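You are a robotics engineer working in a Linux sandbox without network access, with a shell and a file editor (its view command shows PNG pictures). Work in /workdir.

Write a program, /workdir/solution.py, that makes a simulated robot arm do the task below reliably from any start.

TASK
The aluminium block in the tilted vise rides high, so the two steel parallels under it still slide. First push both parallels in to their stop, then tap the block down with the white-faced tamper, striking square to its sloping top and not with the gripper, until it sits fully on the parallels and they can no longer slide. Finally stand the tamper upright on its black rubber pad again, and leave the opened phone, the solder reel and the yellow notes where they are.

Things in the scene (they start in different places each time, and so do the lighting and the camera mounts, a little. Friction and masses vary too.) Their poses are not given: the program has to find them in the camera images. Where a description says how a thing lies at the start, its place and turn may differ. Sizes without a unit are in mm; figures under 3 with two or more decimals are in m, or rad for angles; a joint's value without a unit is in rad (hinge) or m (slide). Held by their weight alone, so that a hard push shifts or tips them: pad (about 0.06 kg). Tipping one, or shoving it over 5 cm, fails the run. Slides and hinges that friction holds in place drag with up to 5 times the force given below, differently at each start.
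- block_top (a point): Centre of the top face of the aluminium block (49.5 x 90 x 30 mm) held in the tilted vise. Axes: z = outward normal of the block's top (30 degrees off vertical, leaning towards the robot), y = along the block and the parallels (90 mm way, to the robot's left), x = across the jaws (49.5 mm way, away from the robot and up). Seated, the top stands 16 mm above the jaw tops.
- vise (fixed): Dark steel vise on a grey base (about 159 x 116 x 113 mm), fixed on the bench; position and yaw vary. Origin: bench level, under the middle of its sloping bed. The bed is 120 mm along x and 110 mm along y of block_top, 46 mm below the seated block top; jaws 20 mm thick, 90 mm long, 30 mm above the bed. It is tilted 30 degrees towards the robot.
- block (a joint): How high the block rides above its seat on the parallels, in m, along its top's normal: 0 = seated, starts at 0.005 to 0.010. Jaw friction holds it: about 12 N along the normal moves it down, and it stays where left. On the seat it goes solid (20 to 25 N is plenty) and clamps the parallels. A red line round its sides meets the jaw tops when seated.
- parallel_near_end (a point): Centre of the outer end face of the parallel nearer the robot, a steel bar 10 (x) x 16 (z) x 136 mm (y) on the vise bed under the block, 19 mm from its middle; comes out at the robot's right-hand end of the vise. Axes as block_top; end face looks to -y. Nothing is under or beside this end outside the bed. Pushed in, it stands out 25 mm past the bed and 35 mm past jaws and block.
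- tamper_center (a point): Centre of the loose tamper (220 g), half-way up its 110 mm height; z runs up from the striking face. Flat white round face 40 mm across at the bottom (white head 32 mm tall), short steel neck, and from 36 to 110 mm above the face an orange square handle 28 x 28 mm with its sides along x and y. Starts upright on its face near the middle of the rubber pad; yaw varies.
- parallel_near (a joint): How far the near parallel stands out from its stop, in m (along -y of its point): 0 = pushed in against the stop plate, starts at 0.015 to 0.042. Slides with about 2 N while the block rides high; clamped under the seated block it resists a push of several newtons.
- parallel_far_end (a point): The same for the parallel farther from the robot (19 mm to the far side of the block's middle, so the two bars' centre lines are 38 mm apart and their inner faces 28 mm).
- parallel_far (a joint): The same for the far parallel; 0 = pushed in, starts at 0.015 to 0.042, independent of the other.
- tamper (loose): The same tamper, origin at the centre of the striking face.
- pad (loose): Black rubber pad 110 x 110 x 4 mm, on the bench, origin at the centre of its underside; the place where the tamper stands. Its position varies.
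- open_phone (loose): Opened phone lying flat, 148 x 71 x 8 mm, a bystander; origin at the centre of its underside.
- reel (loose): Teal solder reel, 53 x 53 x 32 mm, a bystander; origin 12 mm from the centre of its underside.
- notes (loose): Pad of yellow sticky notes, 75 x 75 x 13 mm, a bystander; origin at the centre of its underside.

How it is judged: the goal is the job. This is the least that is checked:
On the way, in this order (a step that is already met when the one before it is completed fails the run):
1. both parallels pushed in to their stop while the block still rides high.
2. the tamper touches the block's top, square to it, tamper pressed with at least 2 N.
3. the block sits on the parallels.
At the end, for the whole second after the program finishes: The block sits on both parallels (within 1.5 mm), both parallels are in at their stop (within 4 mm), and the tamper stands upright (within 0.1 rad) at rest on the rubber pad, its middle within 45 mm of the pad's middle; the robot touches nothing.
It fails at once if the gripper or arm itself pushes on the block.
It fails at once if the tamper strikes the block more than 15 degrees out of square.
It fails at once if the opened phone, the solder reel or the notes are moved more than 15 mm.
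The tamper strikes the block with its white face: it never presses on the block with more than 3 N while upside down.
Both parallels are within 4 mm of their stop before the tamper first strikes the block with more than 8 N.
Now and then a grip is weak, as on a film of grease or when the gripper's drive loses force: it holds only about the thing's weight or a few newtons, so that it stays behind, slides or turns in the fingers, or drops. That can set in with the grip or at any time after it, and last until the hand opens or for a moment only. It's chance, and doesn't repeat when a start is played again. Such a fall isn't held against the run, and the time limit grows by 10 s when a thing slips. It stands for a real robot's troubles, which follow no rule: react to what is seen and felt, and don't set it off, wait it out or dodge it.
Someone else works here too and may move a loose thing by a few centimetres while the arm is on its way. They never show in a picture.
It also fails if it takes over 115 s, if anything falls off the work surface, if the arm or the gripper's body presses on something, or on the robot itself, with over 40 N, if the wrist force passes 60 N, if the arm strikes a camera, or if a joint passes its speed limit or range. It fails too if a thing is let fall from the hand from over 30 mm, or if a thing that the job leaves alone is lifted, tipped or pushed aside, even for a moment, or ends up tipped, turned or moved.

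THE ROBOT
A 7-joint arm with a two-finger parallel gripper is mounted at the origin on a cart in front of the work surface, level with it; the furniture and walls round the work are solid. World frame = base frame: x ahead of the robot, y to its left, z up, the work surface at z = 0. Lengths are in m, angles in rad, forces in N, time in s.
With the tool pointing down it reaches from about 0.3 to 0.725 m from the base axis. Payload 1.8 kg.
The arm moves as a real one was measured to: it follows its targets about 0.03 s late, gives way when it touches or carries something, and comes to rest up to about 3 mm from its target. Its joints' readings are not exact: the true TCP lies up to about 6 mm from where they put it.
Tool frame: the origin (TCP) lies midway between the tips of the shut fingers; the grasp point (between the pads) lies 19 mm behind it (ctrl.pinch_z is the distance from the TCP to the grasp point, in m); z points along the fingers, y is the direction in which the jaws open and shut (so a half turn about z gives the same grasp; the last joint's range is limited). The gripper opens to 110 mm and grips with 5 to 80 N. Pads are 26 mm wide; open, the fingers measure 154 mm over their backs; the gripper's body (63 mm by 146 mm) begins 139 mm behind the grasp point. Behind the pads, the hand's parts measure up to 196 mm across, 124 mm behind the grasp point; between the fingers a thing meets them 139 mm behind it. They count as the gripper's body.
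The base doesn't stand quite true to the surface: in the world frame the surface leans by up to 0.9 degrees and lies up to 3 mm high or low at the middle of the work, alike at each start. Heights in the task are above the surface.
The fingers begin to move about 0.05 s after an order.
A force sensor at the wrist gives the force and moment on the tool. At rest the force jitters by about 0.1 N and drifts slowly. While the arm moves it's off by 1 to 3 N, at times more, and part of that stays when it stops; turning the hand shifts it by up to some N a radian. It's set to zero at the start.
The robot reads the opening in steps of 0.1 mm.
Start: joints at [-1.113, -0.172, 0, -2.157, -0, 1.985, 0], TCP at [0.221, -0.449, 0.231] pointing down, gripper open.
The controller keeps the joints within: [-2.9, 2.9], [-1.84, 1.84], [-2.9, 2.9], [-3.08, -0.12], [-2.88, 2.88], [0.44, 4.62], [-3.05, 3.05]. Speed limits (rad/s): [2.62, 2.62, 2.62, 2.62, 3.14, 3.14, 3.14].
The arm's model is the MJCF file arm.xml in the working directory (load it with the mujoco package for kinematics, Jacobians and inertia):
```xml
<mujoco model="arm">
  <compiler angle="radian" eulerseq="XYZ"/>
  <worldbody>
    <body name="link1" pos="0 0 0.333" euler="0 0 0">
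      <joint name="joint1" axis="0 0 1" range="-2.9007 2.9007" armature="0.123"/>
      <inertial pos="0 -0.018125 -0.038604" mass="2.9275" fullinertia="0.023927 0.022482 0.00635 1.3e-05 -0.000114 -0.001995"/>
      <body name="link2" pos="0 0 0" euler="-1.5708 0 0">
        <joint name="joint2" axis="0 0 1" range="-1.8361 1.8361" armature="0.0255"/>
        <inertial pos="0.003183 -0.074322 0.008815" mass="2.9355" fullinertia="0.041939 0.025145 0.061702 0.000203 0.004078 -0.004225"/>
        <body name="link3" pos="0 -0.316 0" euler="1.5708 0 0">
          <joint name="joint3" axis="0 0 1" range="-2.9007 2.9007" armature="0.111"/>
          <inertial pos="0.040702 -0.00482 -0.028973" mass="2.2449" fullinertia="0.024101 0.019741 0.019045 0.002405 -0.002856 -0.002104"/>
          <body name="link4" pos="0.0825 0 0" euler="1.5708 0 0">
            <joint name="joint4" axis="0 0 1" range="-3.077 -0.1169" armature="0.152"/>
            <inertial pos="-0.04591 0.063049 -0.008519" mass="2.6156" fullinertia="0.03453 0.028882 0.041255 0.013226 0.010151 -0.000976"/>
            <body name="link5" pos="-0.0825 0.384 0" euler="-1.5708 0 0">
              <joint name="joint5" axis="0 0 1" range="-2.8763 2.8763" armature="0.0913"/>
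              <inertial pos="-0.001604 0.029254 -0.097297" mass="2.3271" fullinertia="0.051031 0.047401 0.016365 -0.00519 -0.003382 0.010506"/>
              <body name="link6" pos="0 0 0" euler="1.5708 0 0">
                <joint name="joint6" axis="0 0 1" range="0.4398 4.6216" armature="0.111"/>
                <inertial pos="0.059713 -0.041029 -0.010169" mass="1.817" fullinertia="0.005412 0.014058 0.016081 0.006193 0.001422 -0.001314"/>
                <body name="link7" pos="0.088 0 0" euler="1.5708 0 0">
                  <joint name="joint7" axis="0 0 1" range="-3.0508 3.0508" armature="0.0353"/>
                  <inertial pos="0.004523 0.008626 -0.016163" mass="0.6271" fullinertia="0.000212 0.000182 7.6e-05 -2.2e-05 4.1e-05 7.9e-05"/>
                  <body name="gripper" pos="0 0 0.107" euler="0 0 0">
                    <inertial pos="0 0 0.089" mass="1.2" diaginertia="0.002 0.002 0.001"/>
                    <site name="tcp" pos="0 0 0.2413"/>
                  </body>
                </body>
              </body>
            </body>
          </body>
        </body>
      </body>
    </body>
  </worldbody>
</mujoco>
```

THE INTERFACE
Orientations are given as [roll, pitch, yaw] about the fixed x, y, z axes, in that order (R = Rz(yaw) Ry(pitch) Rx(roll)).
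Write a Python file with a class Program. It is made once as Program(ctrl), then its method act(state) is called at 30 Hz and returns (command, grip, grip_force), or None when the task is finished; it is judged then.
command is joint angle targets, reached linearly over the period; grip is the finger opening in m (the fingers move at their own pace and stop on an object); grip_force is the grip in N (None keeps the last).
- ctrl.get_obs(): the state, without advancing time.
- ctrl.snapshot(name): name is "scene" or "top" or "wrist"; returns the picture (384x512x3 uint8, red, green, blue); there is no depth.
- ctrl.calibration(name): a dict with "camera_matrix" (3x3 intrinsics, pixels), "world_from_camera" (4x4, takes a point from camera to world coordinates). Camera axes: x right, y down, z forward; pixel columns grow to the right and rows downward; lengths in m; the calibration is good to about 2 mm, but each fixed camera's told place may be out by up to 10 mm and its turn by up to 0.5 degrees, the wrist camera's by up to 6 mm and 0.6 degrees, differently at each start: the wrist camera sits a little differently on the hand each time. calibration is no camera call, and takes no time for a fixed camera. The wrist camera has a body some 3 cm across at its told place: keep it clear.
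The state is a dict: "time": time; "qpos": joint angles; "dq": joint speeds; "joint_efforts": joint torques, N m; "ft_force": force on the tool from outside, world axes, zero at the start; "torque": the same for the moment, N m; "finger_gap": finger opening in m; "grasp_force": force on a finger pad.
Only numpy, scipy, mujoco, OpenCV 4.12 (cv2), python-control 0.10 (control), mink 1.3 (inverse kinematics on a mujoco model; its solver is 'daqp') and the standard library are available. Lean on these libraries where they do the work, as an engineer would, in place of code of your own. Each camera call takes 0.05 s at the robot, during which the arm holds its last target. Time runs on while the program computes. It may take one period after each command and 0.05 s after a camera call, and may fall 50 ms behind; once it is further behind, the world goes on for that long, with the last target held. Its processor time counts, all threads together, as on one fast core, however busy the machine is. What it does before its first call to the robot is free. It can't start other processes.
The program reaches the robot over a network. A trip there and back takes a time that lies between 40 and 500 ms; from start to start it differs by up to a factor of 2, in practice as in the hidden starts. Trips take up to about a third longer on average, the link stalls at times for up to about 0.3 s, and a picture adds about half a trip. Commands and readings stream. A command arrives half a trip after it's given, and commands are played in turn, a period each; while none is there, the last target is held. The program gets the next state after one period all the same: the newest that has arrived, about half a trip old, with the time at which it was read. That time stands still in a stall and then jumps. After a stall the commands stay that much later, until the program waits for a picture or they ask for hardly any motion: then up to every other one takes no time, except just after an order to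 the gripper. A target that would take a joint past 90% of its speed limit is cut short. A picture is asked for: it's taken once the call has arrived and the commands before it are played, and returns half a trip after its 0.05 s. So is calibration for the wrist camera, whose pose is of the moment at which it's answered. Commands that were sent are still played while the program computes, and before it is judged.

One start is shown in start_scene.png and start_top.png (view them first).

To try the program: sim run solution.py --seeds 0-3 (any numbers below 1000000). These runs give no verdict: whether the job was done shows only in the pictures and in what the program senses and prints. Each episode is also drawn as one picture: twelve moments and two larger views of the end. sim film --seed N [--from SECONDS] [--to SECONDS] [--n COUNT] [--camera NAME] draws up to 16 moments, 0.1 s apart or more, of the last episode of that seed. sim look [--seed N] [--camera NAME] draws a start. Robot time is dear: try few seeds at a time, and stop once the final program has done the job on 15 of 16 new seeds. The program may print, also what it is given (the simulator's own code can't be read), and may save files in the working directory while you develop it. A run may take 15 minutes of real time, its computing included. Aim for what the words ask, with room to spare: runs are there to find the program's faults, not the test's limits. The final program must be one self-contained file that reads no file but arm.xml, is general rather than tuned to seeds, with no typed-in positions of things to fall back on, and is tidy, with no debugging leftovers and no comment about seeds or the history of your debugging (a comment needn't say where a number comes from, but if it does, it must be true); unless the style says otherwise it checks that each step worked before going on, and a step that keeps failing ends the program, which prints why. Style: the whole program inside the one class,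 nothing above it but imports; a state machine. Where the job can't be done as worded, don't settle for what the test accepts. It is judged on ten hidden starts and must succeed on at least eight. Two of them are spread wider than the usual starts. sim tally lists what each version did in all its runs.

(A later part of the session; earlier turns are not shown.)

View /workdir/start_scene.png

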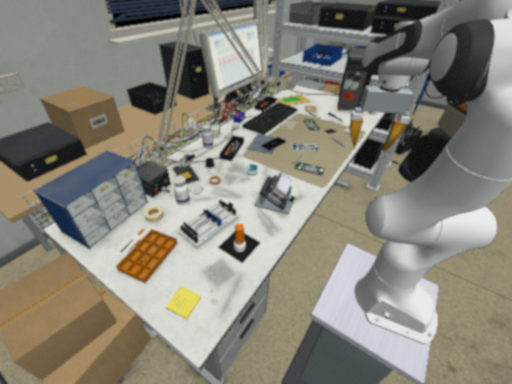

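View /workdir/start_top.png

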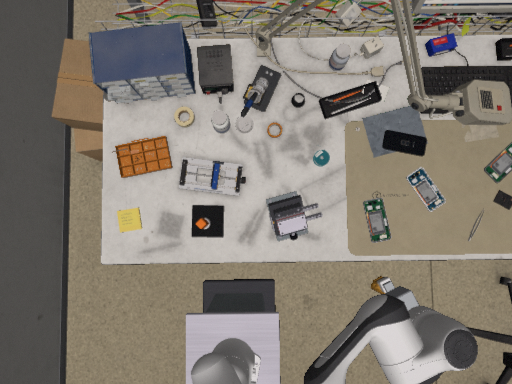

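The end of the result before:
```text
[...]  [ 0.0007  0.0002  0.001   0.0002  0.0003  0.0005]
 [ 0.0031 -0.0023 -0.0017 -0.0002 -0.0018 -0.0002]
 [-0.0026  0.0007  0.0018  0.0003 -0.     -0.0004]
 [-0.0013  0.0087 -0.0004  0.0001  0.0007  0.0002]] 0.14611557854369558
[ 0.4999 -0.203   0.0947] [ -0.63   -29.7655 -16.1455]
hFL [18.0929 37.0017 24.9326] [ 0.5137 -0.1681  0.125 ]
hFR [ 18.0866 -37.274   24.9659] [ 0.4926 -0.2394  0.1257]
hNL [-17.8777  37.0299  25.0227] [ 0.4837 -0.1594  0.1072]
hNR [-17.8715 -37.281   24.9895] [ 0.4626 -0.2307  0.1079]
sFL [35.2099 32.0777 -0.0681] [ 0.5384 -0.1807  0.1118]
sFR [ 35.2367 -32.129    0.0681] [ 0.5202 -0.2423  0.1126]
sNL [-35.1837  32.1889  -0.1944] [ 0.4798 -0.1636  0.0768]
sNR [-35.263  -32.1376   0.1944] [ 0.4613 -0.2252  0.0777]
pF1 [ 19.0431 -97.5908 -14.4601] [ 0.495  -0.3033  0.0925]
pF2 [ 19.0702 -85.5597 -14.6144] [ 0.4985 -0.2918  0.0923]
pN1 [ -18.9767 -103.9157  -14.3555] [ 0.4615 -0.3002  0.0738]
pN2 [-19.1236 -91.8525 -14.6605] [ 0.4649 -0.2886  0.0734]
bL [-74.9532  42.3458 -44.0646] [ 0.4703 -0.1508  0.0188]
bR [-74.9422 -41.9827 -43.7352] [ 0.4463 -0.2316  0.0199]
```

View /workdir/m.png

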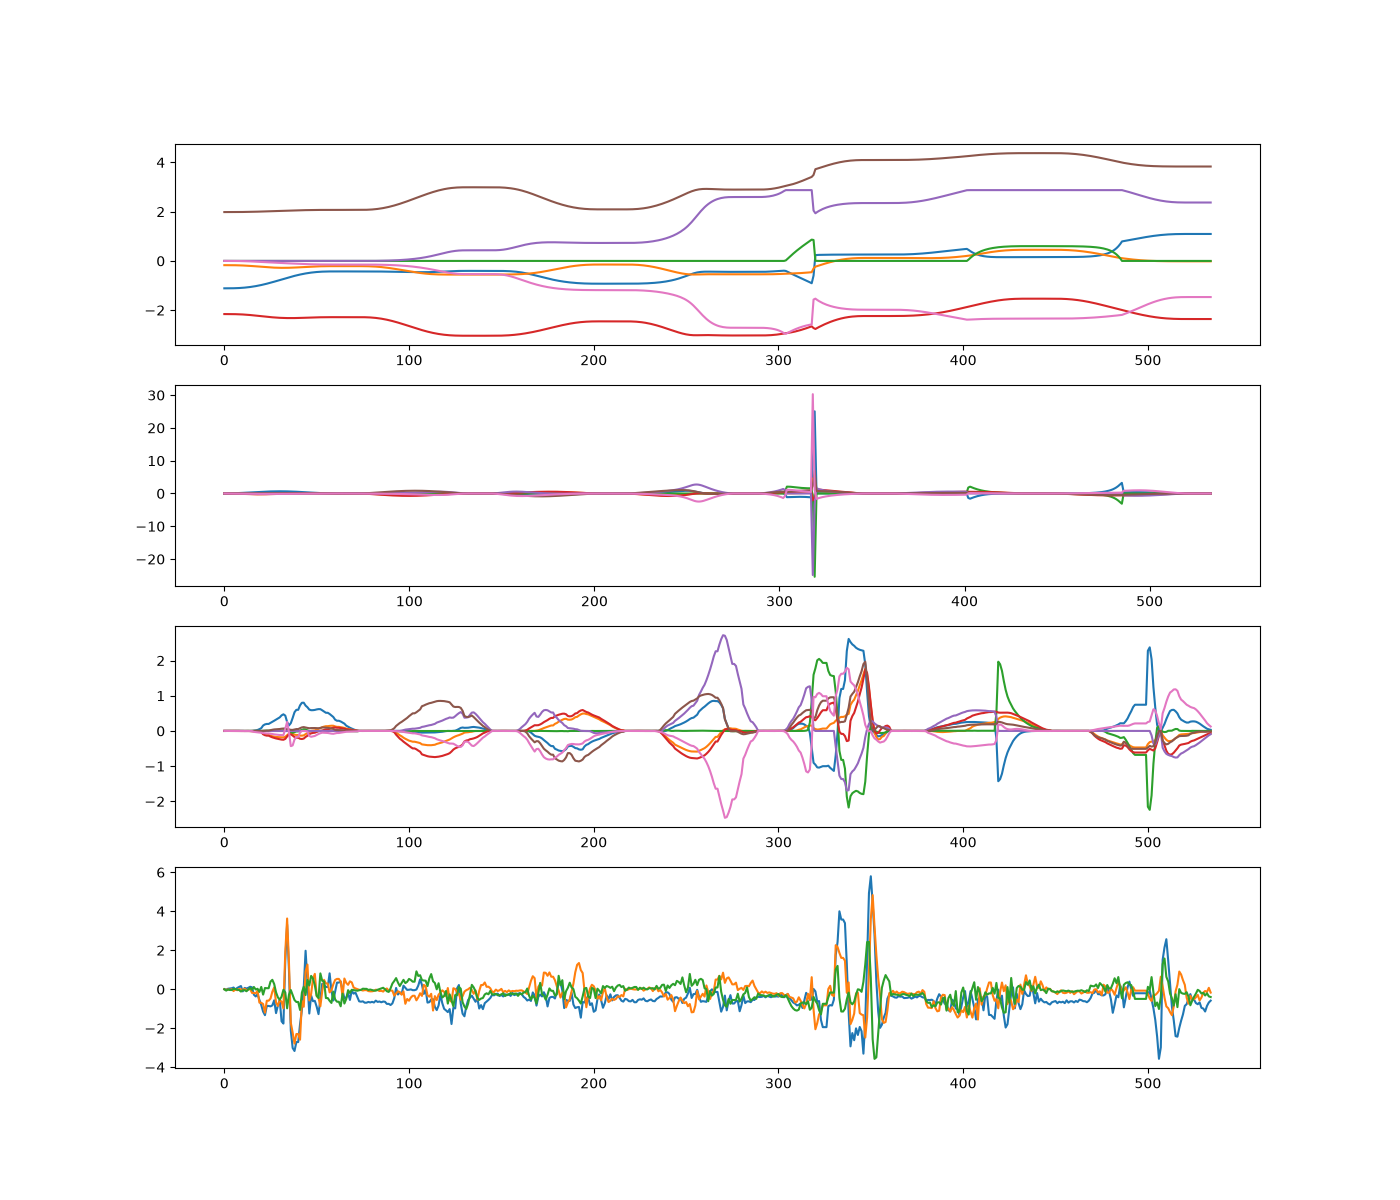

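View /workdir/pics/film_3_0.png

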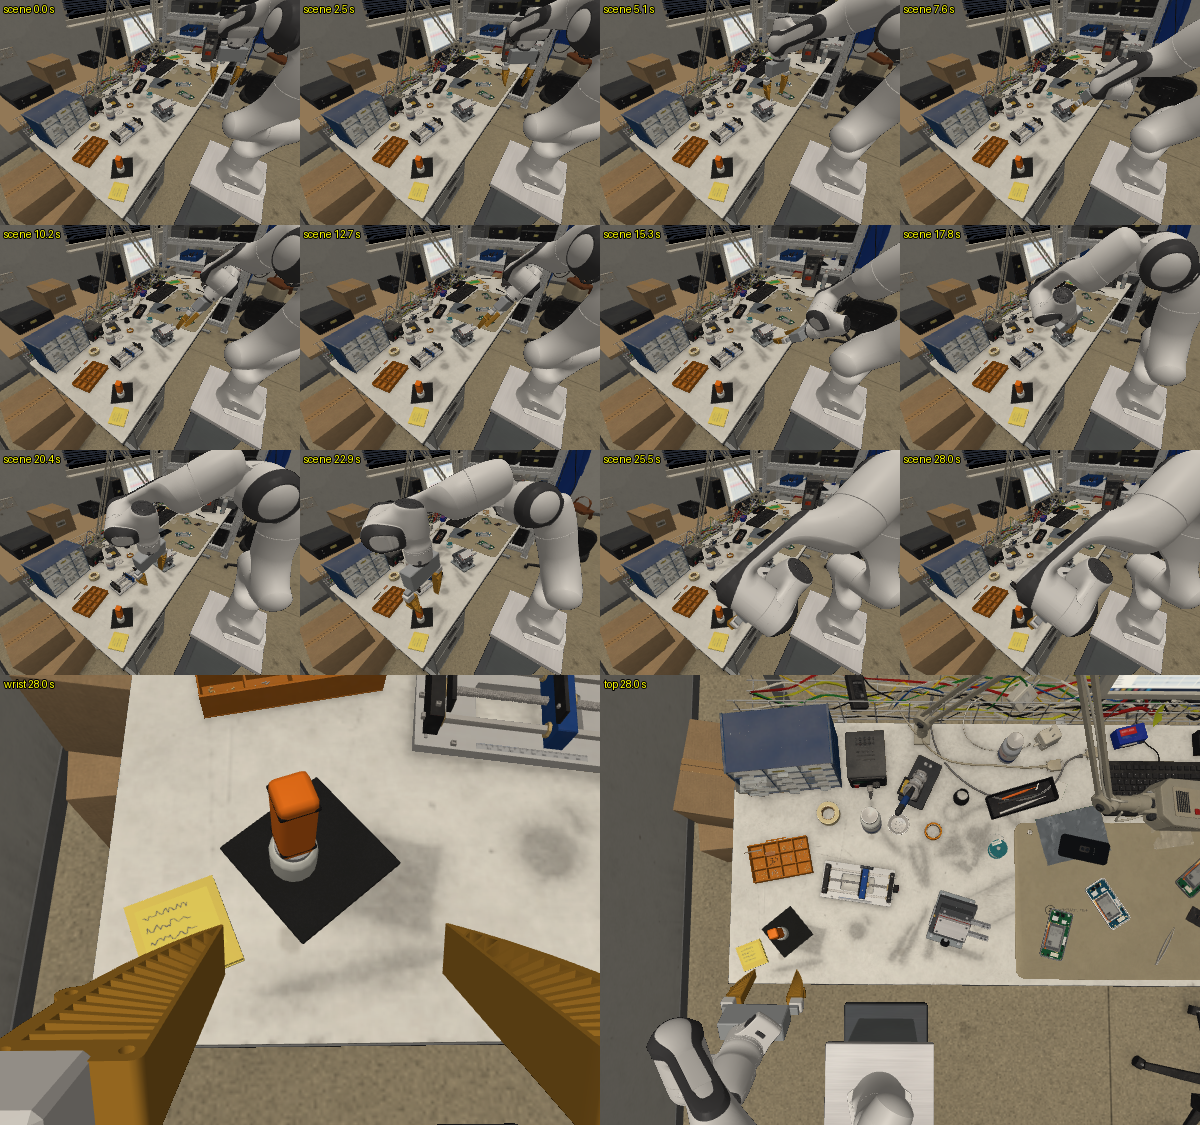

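```bash
cd /workdir; mkdir -p L; for s in $(seq 0 29); do for c in top wrist; do f=$(sim look --seed $s --camera $c | awk '{print $2}'); cp $f L/${c}_$s.png; done; done; python -c "
import cv2,numpy as np
im=[cv2.imread(f'L/top_{i}.png')[100:290,90:430] for i in range(30)]
cv2.imwrite('m.png',np.vstack([np.hstack(im[i:i+5]) for i in range(0,30,5)]))
im=[cv2.imread(f'L/wrist_{i}.png')[170:330,120:460] for i in range(30)]
cv2.imwrite('m2.png',np.vstack([np.hstack(im[i:i+5]) for i in range(0,30,5)]))
import pickle
o,l=pickle.load(open('d/p1.pkl','rb'))
h=cv2.cvtColor(cv2.GaussianBlur(o[8][0],(0,0),1),cv2.COLOR_RGB2HSV)
for n,p in dict(top=(252,100),side=(255,138),side2=(237,130),head=(250,170),pad=(300,160),fing=(170,260),fing2=(100,290),rib=(470,260),bench=(400,150),notes=(150,200)).items(): print(n,h[p[1],p[0]],o[8][0][p[1],p[0]])
for i in range(30):
  h=cv2.cvtColor(cv2.GaussianBlur(cv2.imread(f'L/wrist_{i}.png'),(0,0),2),cv2.COLOR_BGR2HSV);print(h[300,150],h[300,460],h[150,300],end=' | ')
"
```

View /workdir/m.png

View /workdir/m2.png

```text
top [ 11 192 145] [144  76  35]
side [ 11 187  71] [72 37 15]
side2 [ 11 185  84] [84 45 27]
head [30 11 70] [70 70 67]
pad [30 23 22] [10 10 10]
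fing [ 18 155  51] [51 37 18]
fing2 [ 18 168  85] [83 59 27]
rib [ 18 165  85] [87 66 33]
bench [ 26  13 139] [138 138 131]
notes [ 25 122 138] [138 127  72]
[ 18 157  65] [ 18 151  71] [ 20  56 114] | [ 17 160  67] [ 17 157  73] [ 18  74 135] | [ 18 154  53] [ 17 162  71] [ 19  61 126] | [ 17 152  72] [ 18 154  68] [ 20  58 131] | [ 17 148  69] [ 17 155  69] [ 21  44 139] | [ 17 157  70] [ 18 160  59] [ 22  40 140] | [ 18 158  66] [ 18 160  75] [ 20  53 139] | [ 18 160  59] [ 17 154  58] [ 20  47 129] | [ 17 159  64] [ 17 160  62] [ 22  66 135] | [ 17 148  69] [ 18 154  81] [ 19  46 140] | [ 18 163  75] [ 18 162  66] [ 19  70 123] | [ 17 153  60] [ 17 166 106] [ 18  61 133] | [ 18 157  57] [ 18 159  61] [ 22  53 124] | [ 17 151  71] [ 18 152  69] [ 20  56 132] | [ 17 161  76] [ 17 150  61] [ 19  63 117] | [17 96 80] [ 17 156  62] [ 19  47 129] | [ 17 144  62] [ 18 151  66] [ 23  58 127] | [ 18 163  64] [ 18 167  75] [ 25  63 133] | [ 17 158  68] [ 18 160  62] [ 19  68 123] | [ 17 126  79] [ 18 152  62] [ 19  61 142] | [ 17 160 107] [ 18 154  63] [ 19  60 114] | [ 19 157  57] [ 17 156  59] [ 21  45 135] | [ 18 160  62] [ 19 163  58] [ 22  49 129] | [ 18 160  78] [ 17 165 111] [ 19  75 133] | [ 19  56 109] [ 17 162  71] [ 21  48 137] | [ 17 164  56] [ 17 165  96] [ 22  49 119] | [ 18 162  66] [ 18 153  55] [ 20  50 128] | [ 17 158  68] [ 18 156  67] [ 19  58 137] | [ 19 153  55] [ 19 162  63] [ 20  49 115] | [ 18 166  60] [ 17 157  57] [ 19  69 118] |
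```

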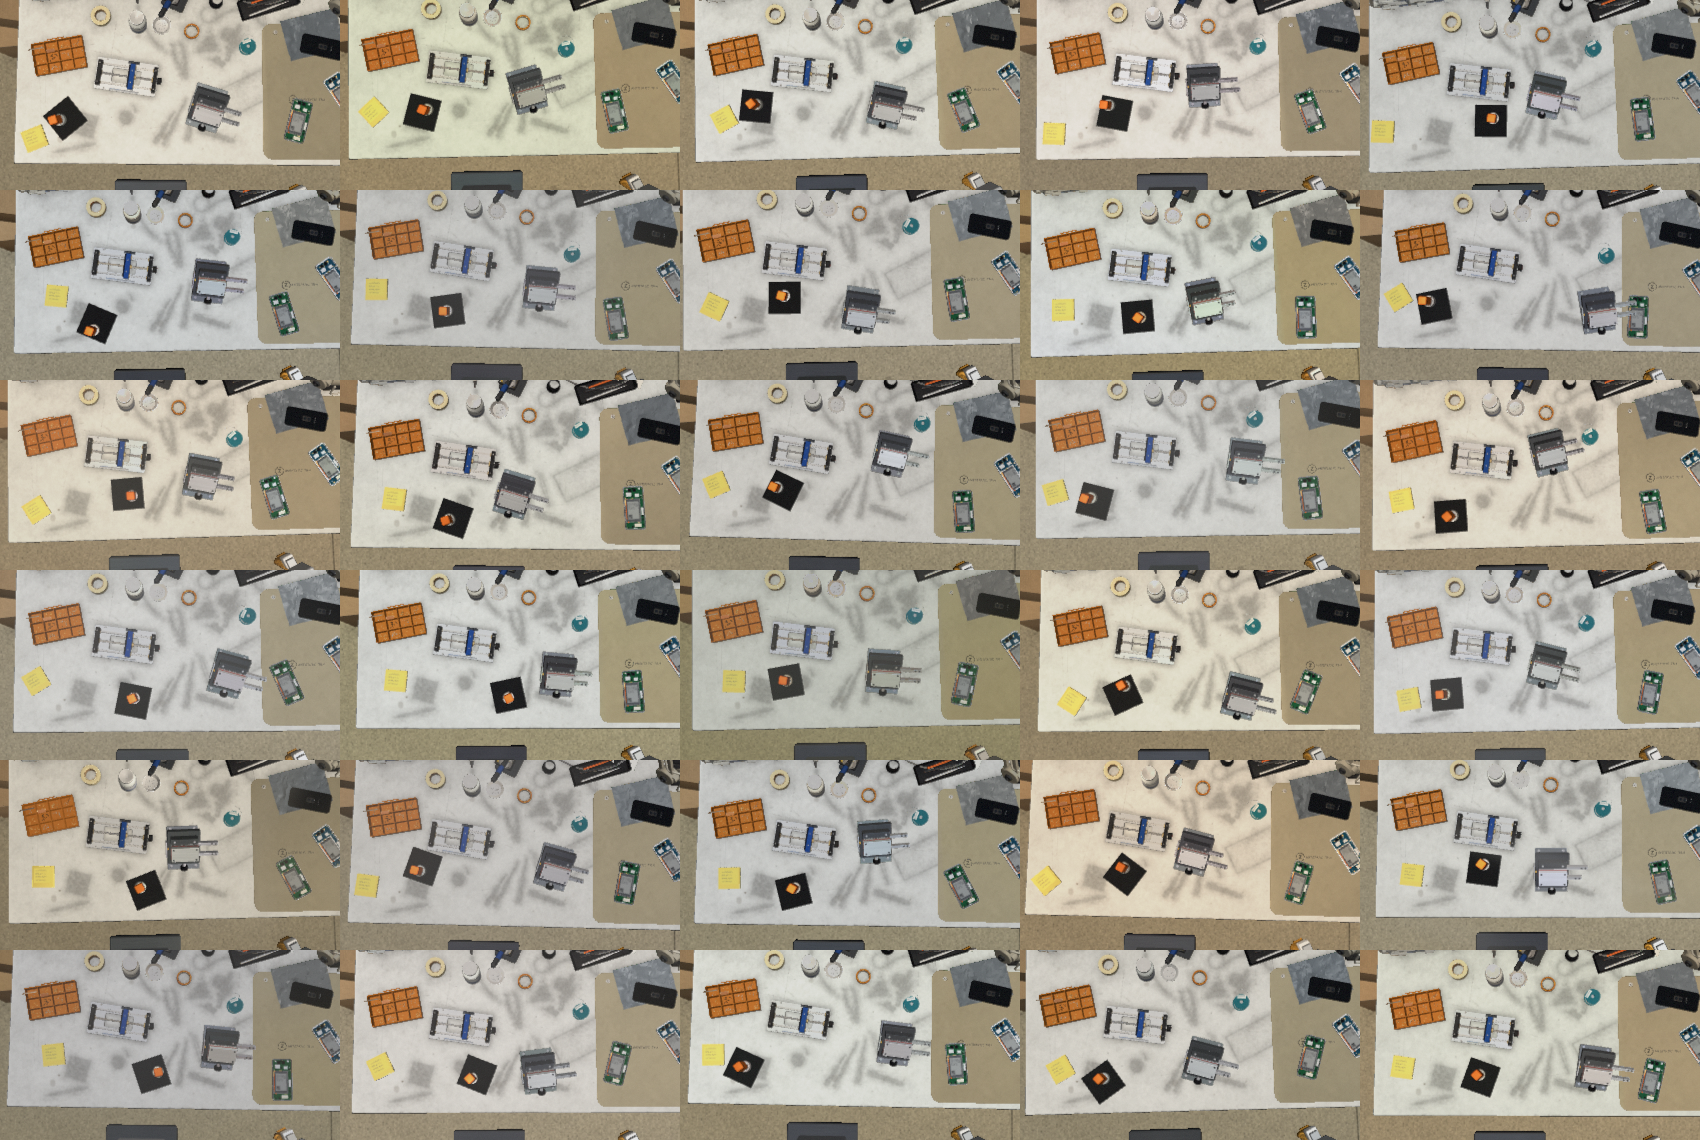

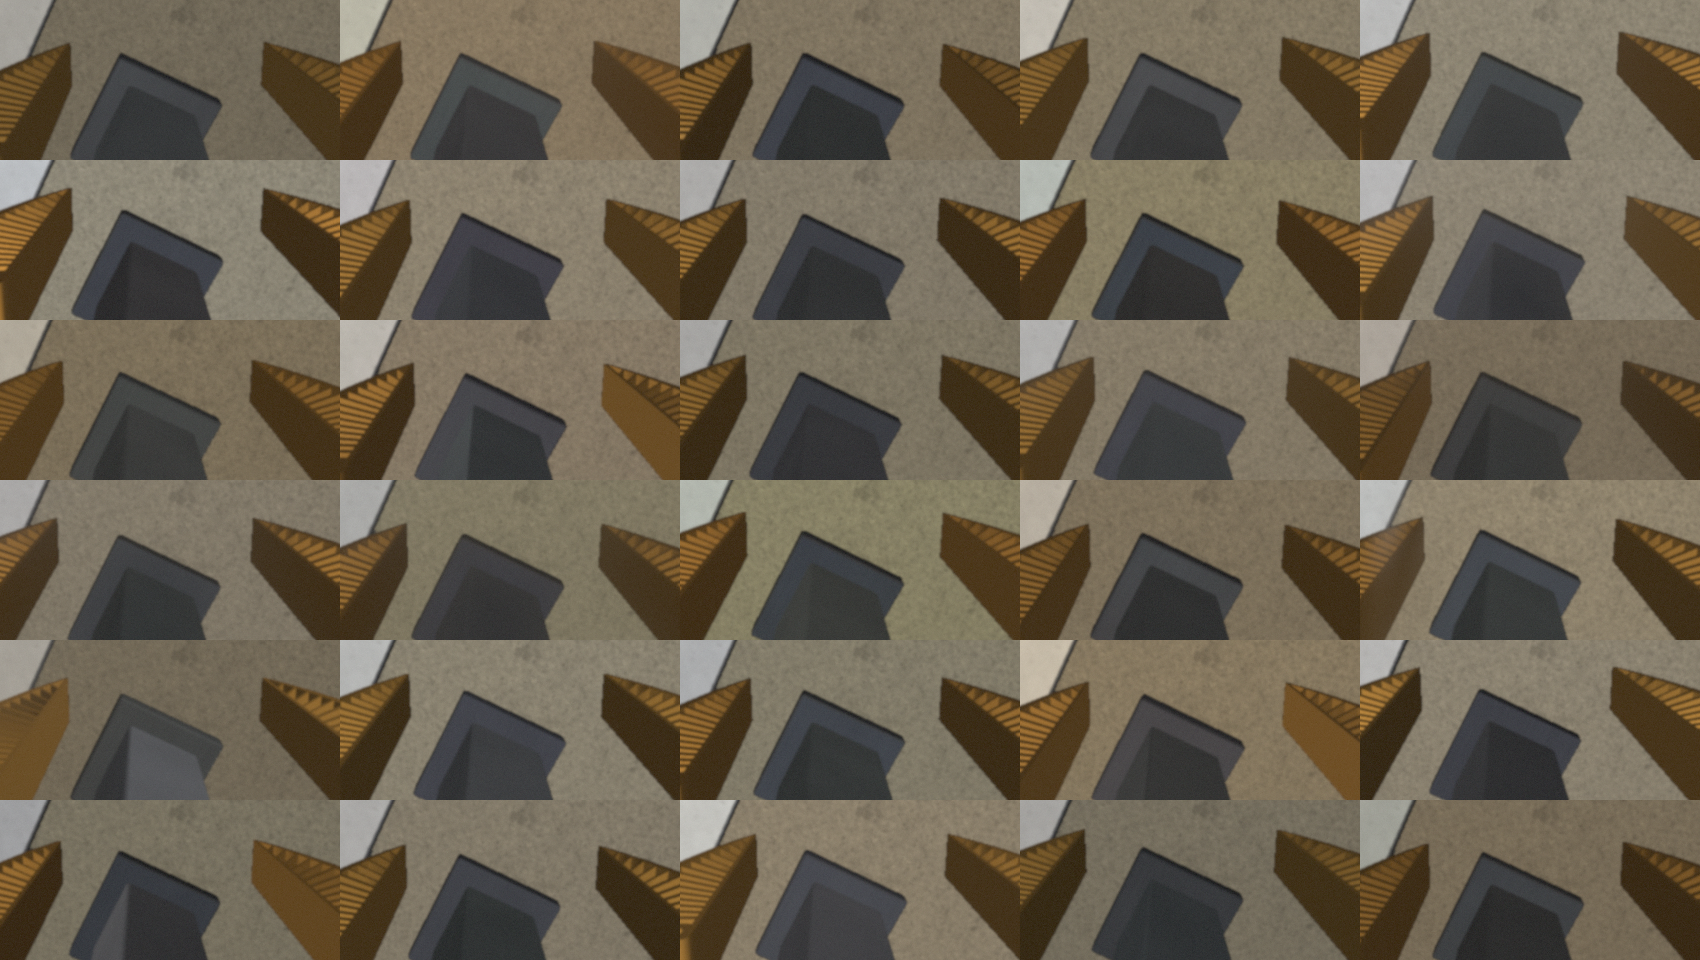

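```bash
cd /workdir; cat > v0.py <<'E'
import cv2, numpy as np, pickle, time
from scipy.optimize import least_squares
from scipy.spatial.transform import Rotation
np.set_printoptions(precision=4,suppress=True,linewidth=150)
class V:
    def pose(s,p=(0,0,0),roll=0,pitch=0,yaw=0):
        T=np.eye(4);T[:3,:3]=Rotation.from_euler('xyz',[roll,pitch,yaw]).as_matrix();T[:3,3]=p;return T
    def project(s,v,P):
        c=(P-v['pose'][:3,3])@v['pose'][:3,:3];return c[...,:2]/c[...,2:]*v['K'][0,0]+v['K'][:2,2]
    C=np.array([[x,y,z] for x in(-.5,.5) for y in(-.5,.5) for z in(-.5,.5)])
    def box(s,c,sz,T=np.eye(4)): return (s.C*sz+c)*1e-3@T[:3,:3].T+T[:3,3]
    def match(s,v,sketch,centre,reach,yaws,radius):
        px=v['K'][0,0]/np.linalg.norm(v['pose'][:3,3]-centre);h=int(radius*px);r=int(reach*px)+2
        c=s.project(v,np.array(centre));win=cv2.getRectSubPix(v['im'],(2*(h+r)+1,)*2,tuple(c));best=(-1,)
        for yaw in yaws:
            T=s.pose(centre,yaw=yaw);t=np.full((2*h+1,2*h+1,3),200,np.uint8)
            for P,col in sketch:
                u=(s.project(v,P@T[:3,:3].T+T[:3,3])-c+h)*16
                cv2.fillConvexPoly(t,cv2.convexHull(u.astype(np.int32)),col,cv2.LINE_8,4)
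            _,sc,_,at=cv2.minMaxLoc(cv2.matchTemplate(win,cv2.GaussianBlur(t,(0,0),1),cv2.TM_CCOEFF_NORMED))
            if sc>best[0]:best=(sc,c+at-r,yaw)
        d=v['pose'][:3,:3]@np.linalg.solve(v['K'],[*best[1],1]);o=v['pose'][:3,3]
        return best[0],o+d*(centre[2]-o[2])/d[2],best[2]
s=V();tilt=s.pose(pitch=-np.pi/6)
g=lambda a:(a,a,a)
vise=[(s.box((0,0,-98),(150,100,14)),g(130)),(s.box((0,0,-54),(120,110,16),tilt),g(65)),(s.box((19,-60,-38),(10,70,16),tilt),g(135)),(s.box((-19,-60,-38),(10,70,16),tilt),g(135)),(s.box((0,0,-31),(90,90,30),tilt),g(65)),(s.box((0,0,-6),(49.5,90,20),tilt),g(120)),(s.box((0,0,4),(49.5,90,0),tilt),g(195))]
pad=[(s.box((0,0,0),(110,110,0)),g(25))]
cal=pickle.load(open('d/start_0.pkl','rb'))
out=[];res=[]
for i in range(30):
    v=dict(im=cv2.imread(f'L/top_{i}.png')[...,::-1].copy(),K=cal['top'][1]['camera_matrix'],pose=cal['top'][1]['world_from_camera'])
    t0=time.process_time()
    r=sorted([s.match(v,vise,np.array([x,y,.105]),.1,np.radians(np.arange(-40,41,8)),.1) for x in(.43,.63) for y in np.arange(-.4,.41,.2)],key=lambda a:-a[0])
    p=sorted([s.match(v,pad,np.array([x,y,.004]),.1,np.radians(np.arange(0,90,15)),.085) for x in(.43,.63) for y in np.arange(-.4,.41,.2)],key=lambda a:-a[0])
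    sec=lambda r:[a[0] for a in r if np.linalg.norm(a[1]-r[0][1])>.06][0]
    print(i,'%.2f %.2f'%(r[0][0],sec(r)),r[0][1],round(np.degrees(r[0][2])),'%.2f %.2f'%(p[0][0],sec(p)),p[0][1],'%.2f'%(time.process_time()-t0),end=' ')
    res.append((r[0][1],r[0][2],p[0][1]))
    w=cv2.imread(f'L/wrist_{i}.png')[...,0];K=cal['wrist'][1]['camera_matrix']
    M=np.array([[0,-.979,-.2038,.0668],[1,-.0002,.0011,-.0163],[-.0011,-.2038,.979,-.2216],[0,0,0,1]])
    tips=np.array([[.013,-.055,0],[.013,.055,0]]);vv=dict(K=K,pose=M);seen=[]
    for u,ol in zip(s.project(vv,tips),([(0,0),(1.5,44),(-18,93),(-50,93),(-50,17)],[(0,0),(-3,42.5),(36,90),(56,90),(56,17)])):
        t=np.full((320,200),255,np.uint8);cv2.fillConvexPoly(t,((np.array(ol)+(25,15))*4).astype(np.int32),0)
        win=cv2.warpAffine(w,np.c_[4*np.eye(2),4*((50,40)-u)],(400,520))
        _,sc,_,at=cv2.minMaxLoc(cv2.matchTemplate(win,t,cv2.TM_CCOEFF_NORMED));seen.append(u+np.array(at)/4-25);print('%.2f'%sc,end=' ')
    f=least_squares(lambda x:(s.project(vv,tips-x)-seen).ravel(),np.zeros(3));out.append(f.x);print(f.x*1e3,'%.1f'%abs(f.fun).max())
print(np.mean(out,0),np.std(out,0));pickle.dump(res,open('d/poses.pkl','wb'))
E
python v0.py
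```

```text
0 0.91 0.68 [ 0.4935 -0.2004  0.105 ] -16 0.89 0.68 [0.4814 0.2797 0.004 ] 0.53 0.98 0.98 [ 3.3331 -0.832   3.999 ] 0.6
1 0.83 0.61 [ 0.5561 -0.1483  0.105 ] 16 0.94 0.70 [0.502  0.2214 0.004 ] 0.48 0.97 0.98 [2.5047 4.4714 3.5179] 0.0
2 0.88 0.68 [ 0.5031 -0.1973  0.105 ] -16 0.89 0.67 [0.5226 0.2423 0.004 ] 0.45 0.97 0.98 [ 4.2795 -0.8669  1.8025] 0.8
3 0.81 0.62 [ 0.5721 -0.1324  0.105 ] 8 0.92 0.70 [0.4985 0.1801 0.004 ] 0.49 0.98 0.98 [0.0009 0.4747 4.7725] 0.0
4 0.88 0.65 [ 0.535  -0.1335  0.105 ] -8 0.92 0.70 [0.4745 0.0551 0.004 ] 0.47 0.97 0.98 [-1.6971  0.2966 -1.271 ] 0.6
5 0.86 0.60 [ 0.5529 -0.2091  0.105 ] -8 0.88 0.67 [0.43   0.1725 0.004 ] 0.46 0.97 0.98 [-4.6124 -1.159   0.8554] 0.5
6 0.90 0.49 [ 0.5286 -0.1815  0.105 ] -8 0.88 0.68 [0.4745 0.1351 0.004 ] 0.47 0.98 0.98 [ 0.7538 -1.2225  6.6733] 0.4
7 0.83 0.57 [ 0.4554 -0.1141  0.105 ] -8 0.91 0.69 [0.5192 0.1458 0.004 ] 0.46 0.97 0.98 [0.5538 1.654  4.5926] 0.4
8 0.87 0.52 [ 0.484  -0.1334  0.105 ] 8 0.93 0.69 [0.4539 0.0997 0.004 ] 0.50 0.97 0.98 [1.5941 1.8995 4.2204] 1.0
9 0.73 0.59 [ 0.4522 -0.3021  0.105 ] 8 0.91 0.69 [0.4882 0.2488 0.004 ] 0.45 0.97 0.98 [-0.5533 -2.2504  4.0774] 0.0
10 0.88 0.57 [ 0.5318 -0.1847  0.105 ] -8 0.91 0.70 [0.4985 0.0655 0.004 ] 0.46 0.97 0.98 [ 3.0418  4.4865 -0.2941] 0.2
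11 0.84 0.54 [ 0.4744 -0.086   0.105 ] -16 0.92 0.68 [0.4163 0.1141 0.004 ] 0.44 0.97 0.98 [ 4.5835 -2.1092  0.6537] 0.3
12 0.86 0.61 [ 0.6107 -0.2159  0.105 ] -8 0.90 0.67 [0.5088 0.1492 0.004 ] 0.45 0.98 0.98 [-1.5712  1.2434  6.4708] 0.3
13 0.88 0.58 [ 0.5881 -0.2606  0.105 ] -8 0.93 0.67 [0.4711 0.2451 0.004 ] 0.46 0.98 0.98 [-0.2065 -3.1395  5.3202] 0.4
14 0.88 0.54 [ 0.6171 -0.1486  0.105 ] 16 0.93 0.70 [0.4232 0.1931 0.004 ] 0.47 0.98 0.98 [ 2.4336 -0.6413  3.5146] 0.1
15 0.89 0.52 [ 0.5095 -0.2676  0.105 ] -16 0.92 0.69 [0.4403 0.0481 0.004 ] 0.47 0.96 0.98 [0.1399 5.9666 6.2407] 0.4
16 0.90 0.47 [ 0.5063 -0.2356  0.105 ] -8 0.92 0.67 [ 0.4608 -0.0755  0.004 ] 0.45 0.97 0.98 [3.7265 1.0393 5.5465] 0.5
17 0.89 0.55 [ 0.5127 -0.1942  0.105 ] 0 0.91 0.67 [0.5054 0.1388 0.004 ] 0.46 0.97 0.98 [-3.2041  1.0025  6.7037] 1.0
18 0.78 0.52 [ 0.4363 -0.2446  0.105 ] -16 0.90 0.71 [0.4608 0.1522 0.004 ] 0.48 0.98 0.98 [ 3.7806 -0.5168  6.4345] 0.8
19 0.87 0.61 [ 0.535  -0.1335  0.105 ] -16 0.91 0.68 [0.4608 0.2072 0.004 ] 0.46 0.97 0.98 [0.9772 3.4437 2.6065] 1.0
20 0.78 0.46 [ 0.5625 -0.1323  0.105 ] 8 0.89 0.69 [0.4437 0.     0.004 ] 0.46 0.98 0.98 [0.2768 0.3339 4.8303] 0.0
21 0.88 0.68 [ 0.4967 -0.2228  0.105 ] -16 0.88 0.67 [0.5226 0.2216 0.004 ] 0.45 0.97 0.98 [-2.0663 -0.4203  4.636 ] 0.1
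22 0.85 0.50 [ 0.585  -0.1677  0.105 ] 8 0.92 0.66 [0.4368 0.1142 0.004 ] 0.51 0.98 0.98 [ 1.2628 -0.5809  1.1746] 0.4
23 0.73 0.58 [ 0.5496 -0.0834  0.105 ] -16 0.91 0.70 [0.4985 0.1456 0.004 ] 0.50 0.98 0.98 [ 2.1917 -0.523   6.9705] 0.5
24 0.83 0.61 [ 0.4872 -0.1525  0.105 ] 0 0.88 0.65 [0.5157 0.0794 0.004 ] 0.45 0.96 0.98 [-5.2957  5.151   1.2976] 0.3
25 0.85 0.47 [ 0.5286 -0.2422  0.105 ] -8 0.92 0.67 [ 0.4642 -0.0171  0.004 ] 0.45 0.97 0.98 [2.1626 4.5831 2.8515] 0.4
26 0.86 0.61 [ 0.449 -0.181  0.105] 8 0.89 0.73 [0.4608 0.0344 0.004 ] 0.46 0.98 0.98 [5.0069 2.0576 4.0437] 0.8
27 0.83 0.62 [ 0.5465 -0.2282  0.105 ] -8 0.90 0.69 [0.4848 0.2831 0.004 ] 0.47 0.98 0.98 [-1.0519 -3.7798  1.0016] 0.1
28 0.87 0.52 [ 0.484  -0.1206  0.105 ] -16 0.91 0.67 [0.4368 0.2172 0.004 ] 0.45 0.97 0.98 [-3.6378  2.6064  0.7497] 0.4
29 0.82 0.54 [ 0.4617 -0.2862  0.105 ] -8 0.92 0.68 [0.4539 0.0894 0.004 ] 0.45 0.98 0.98 [ 3.1783 -0.0386  5.1431] 0.9
[0.0007 0.0008 0.0036] [0.0027 0.0024 0.0023]
```

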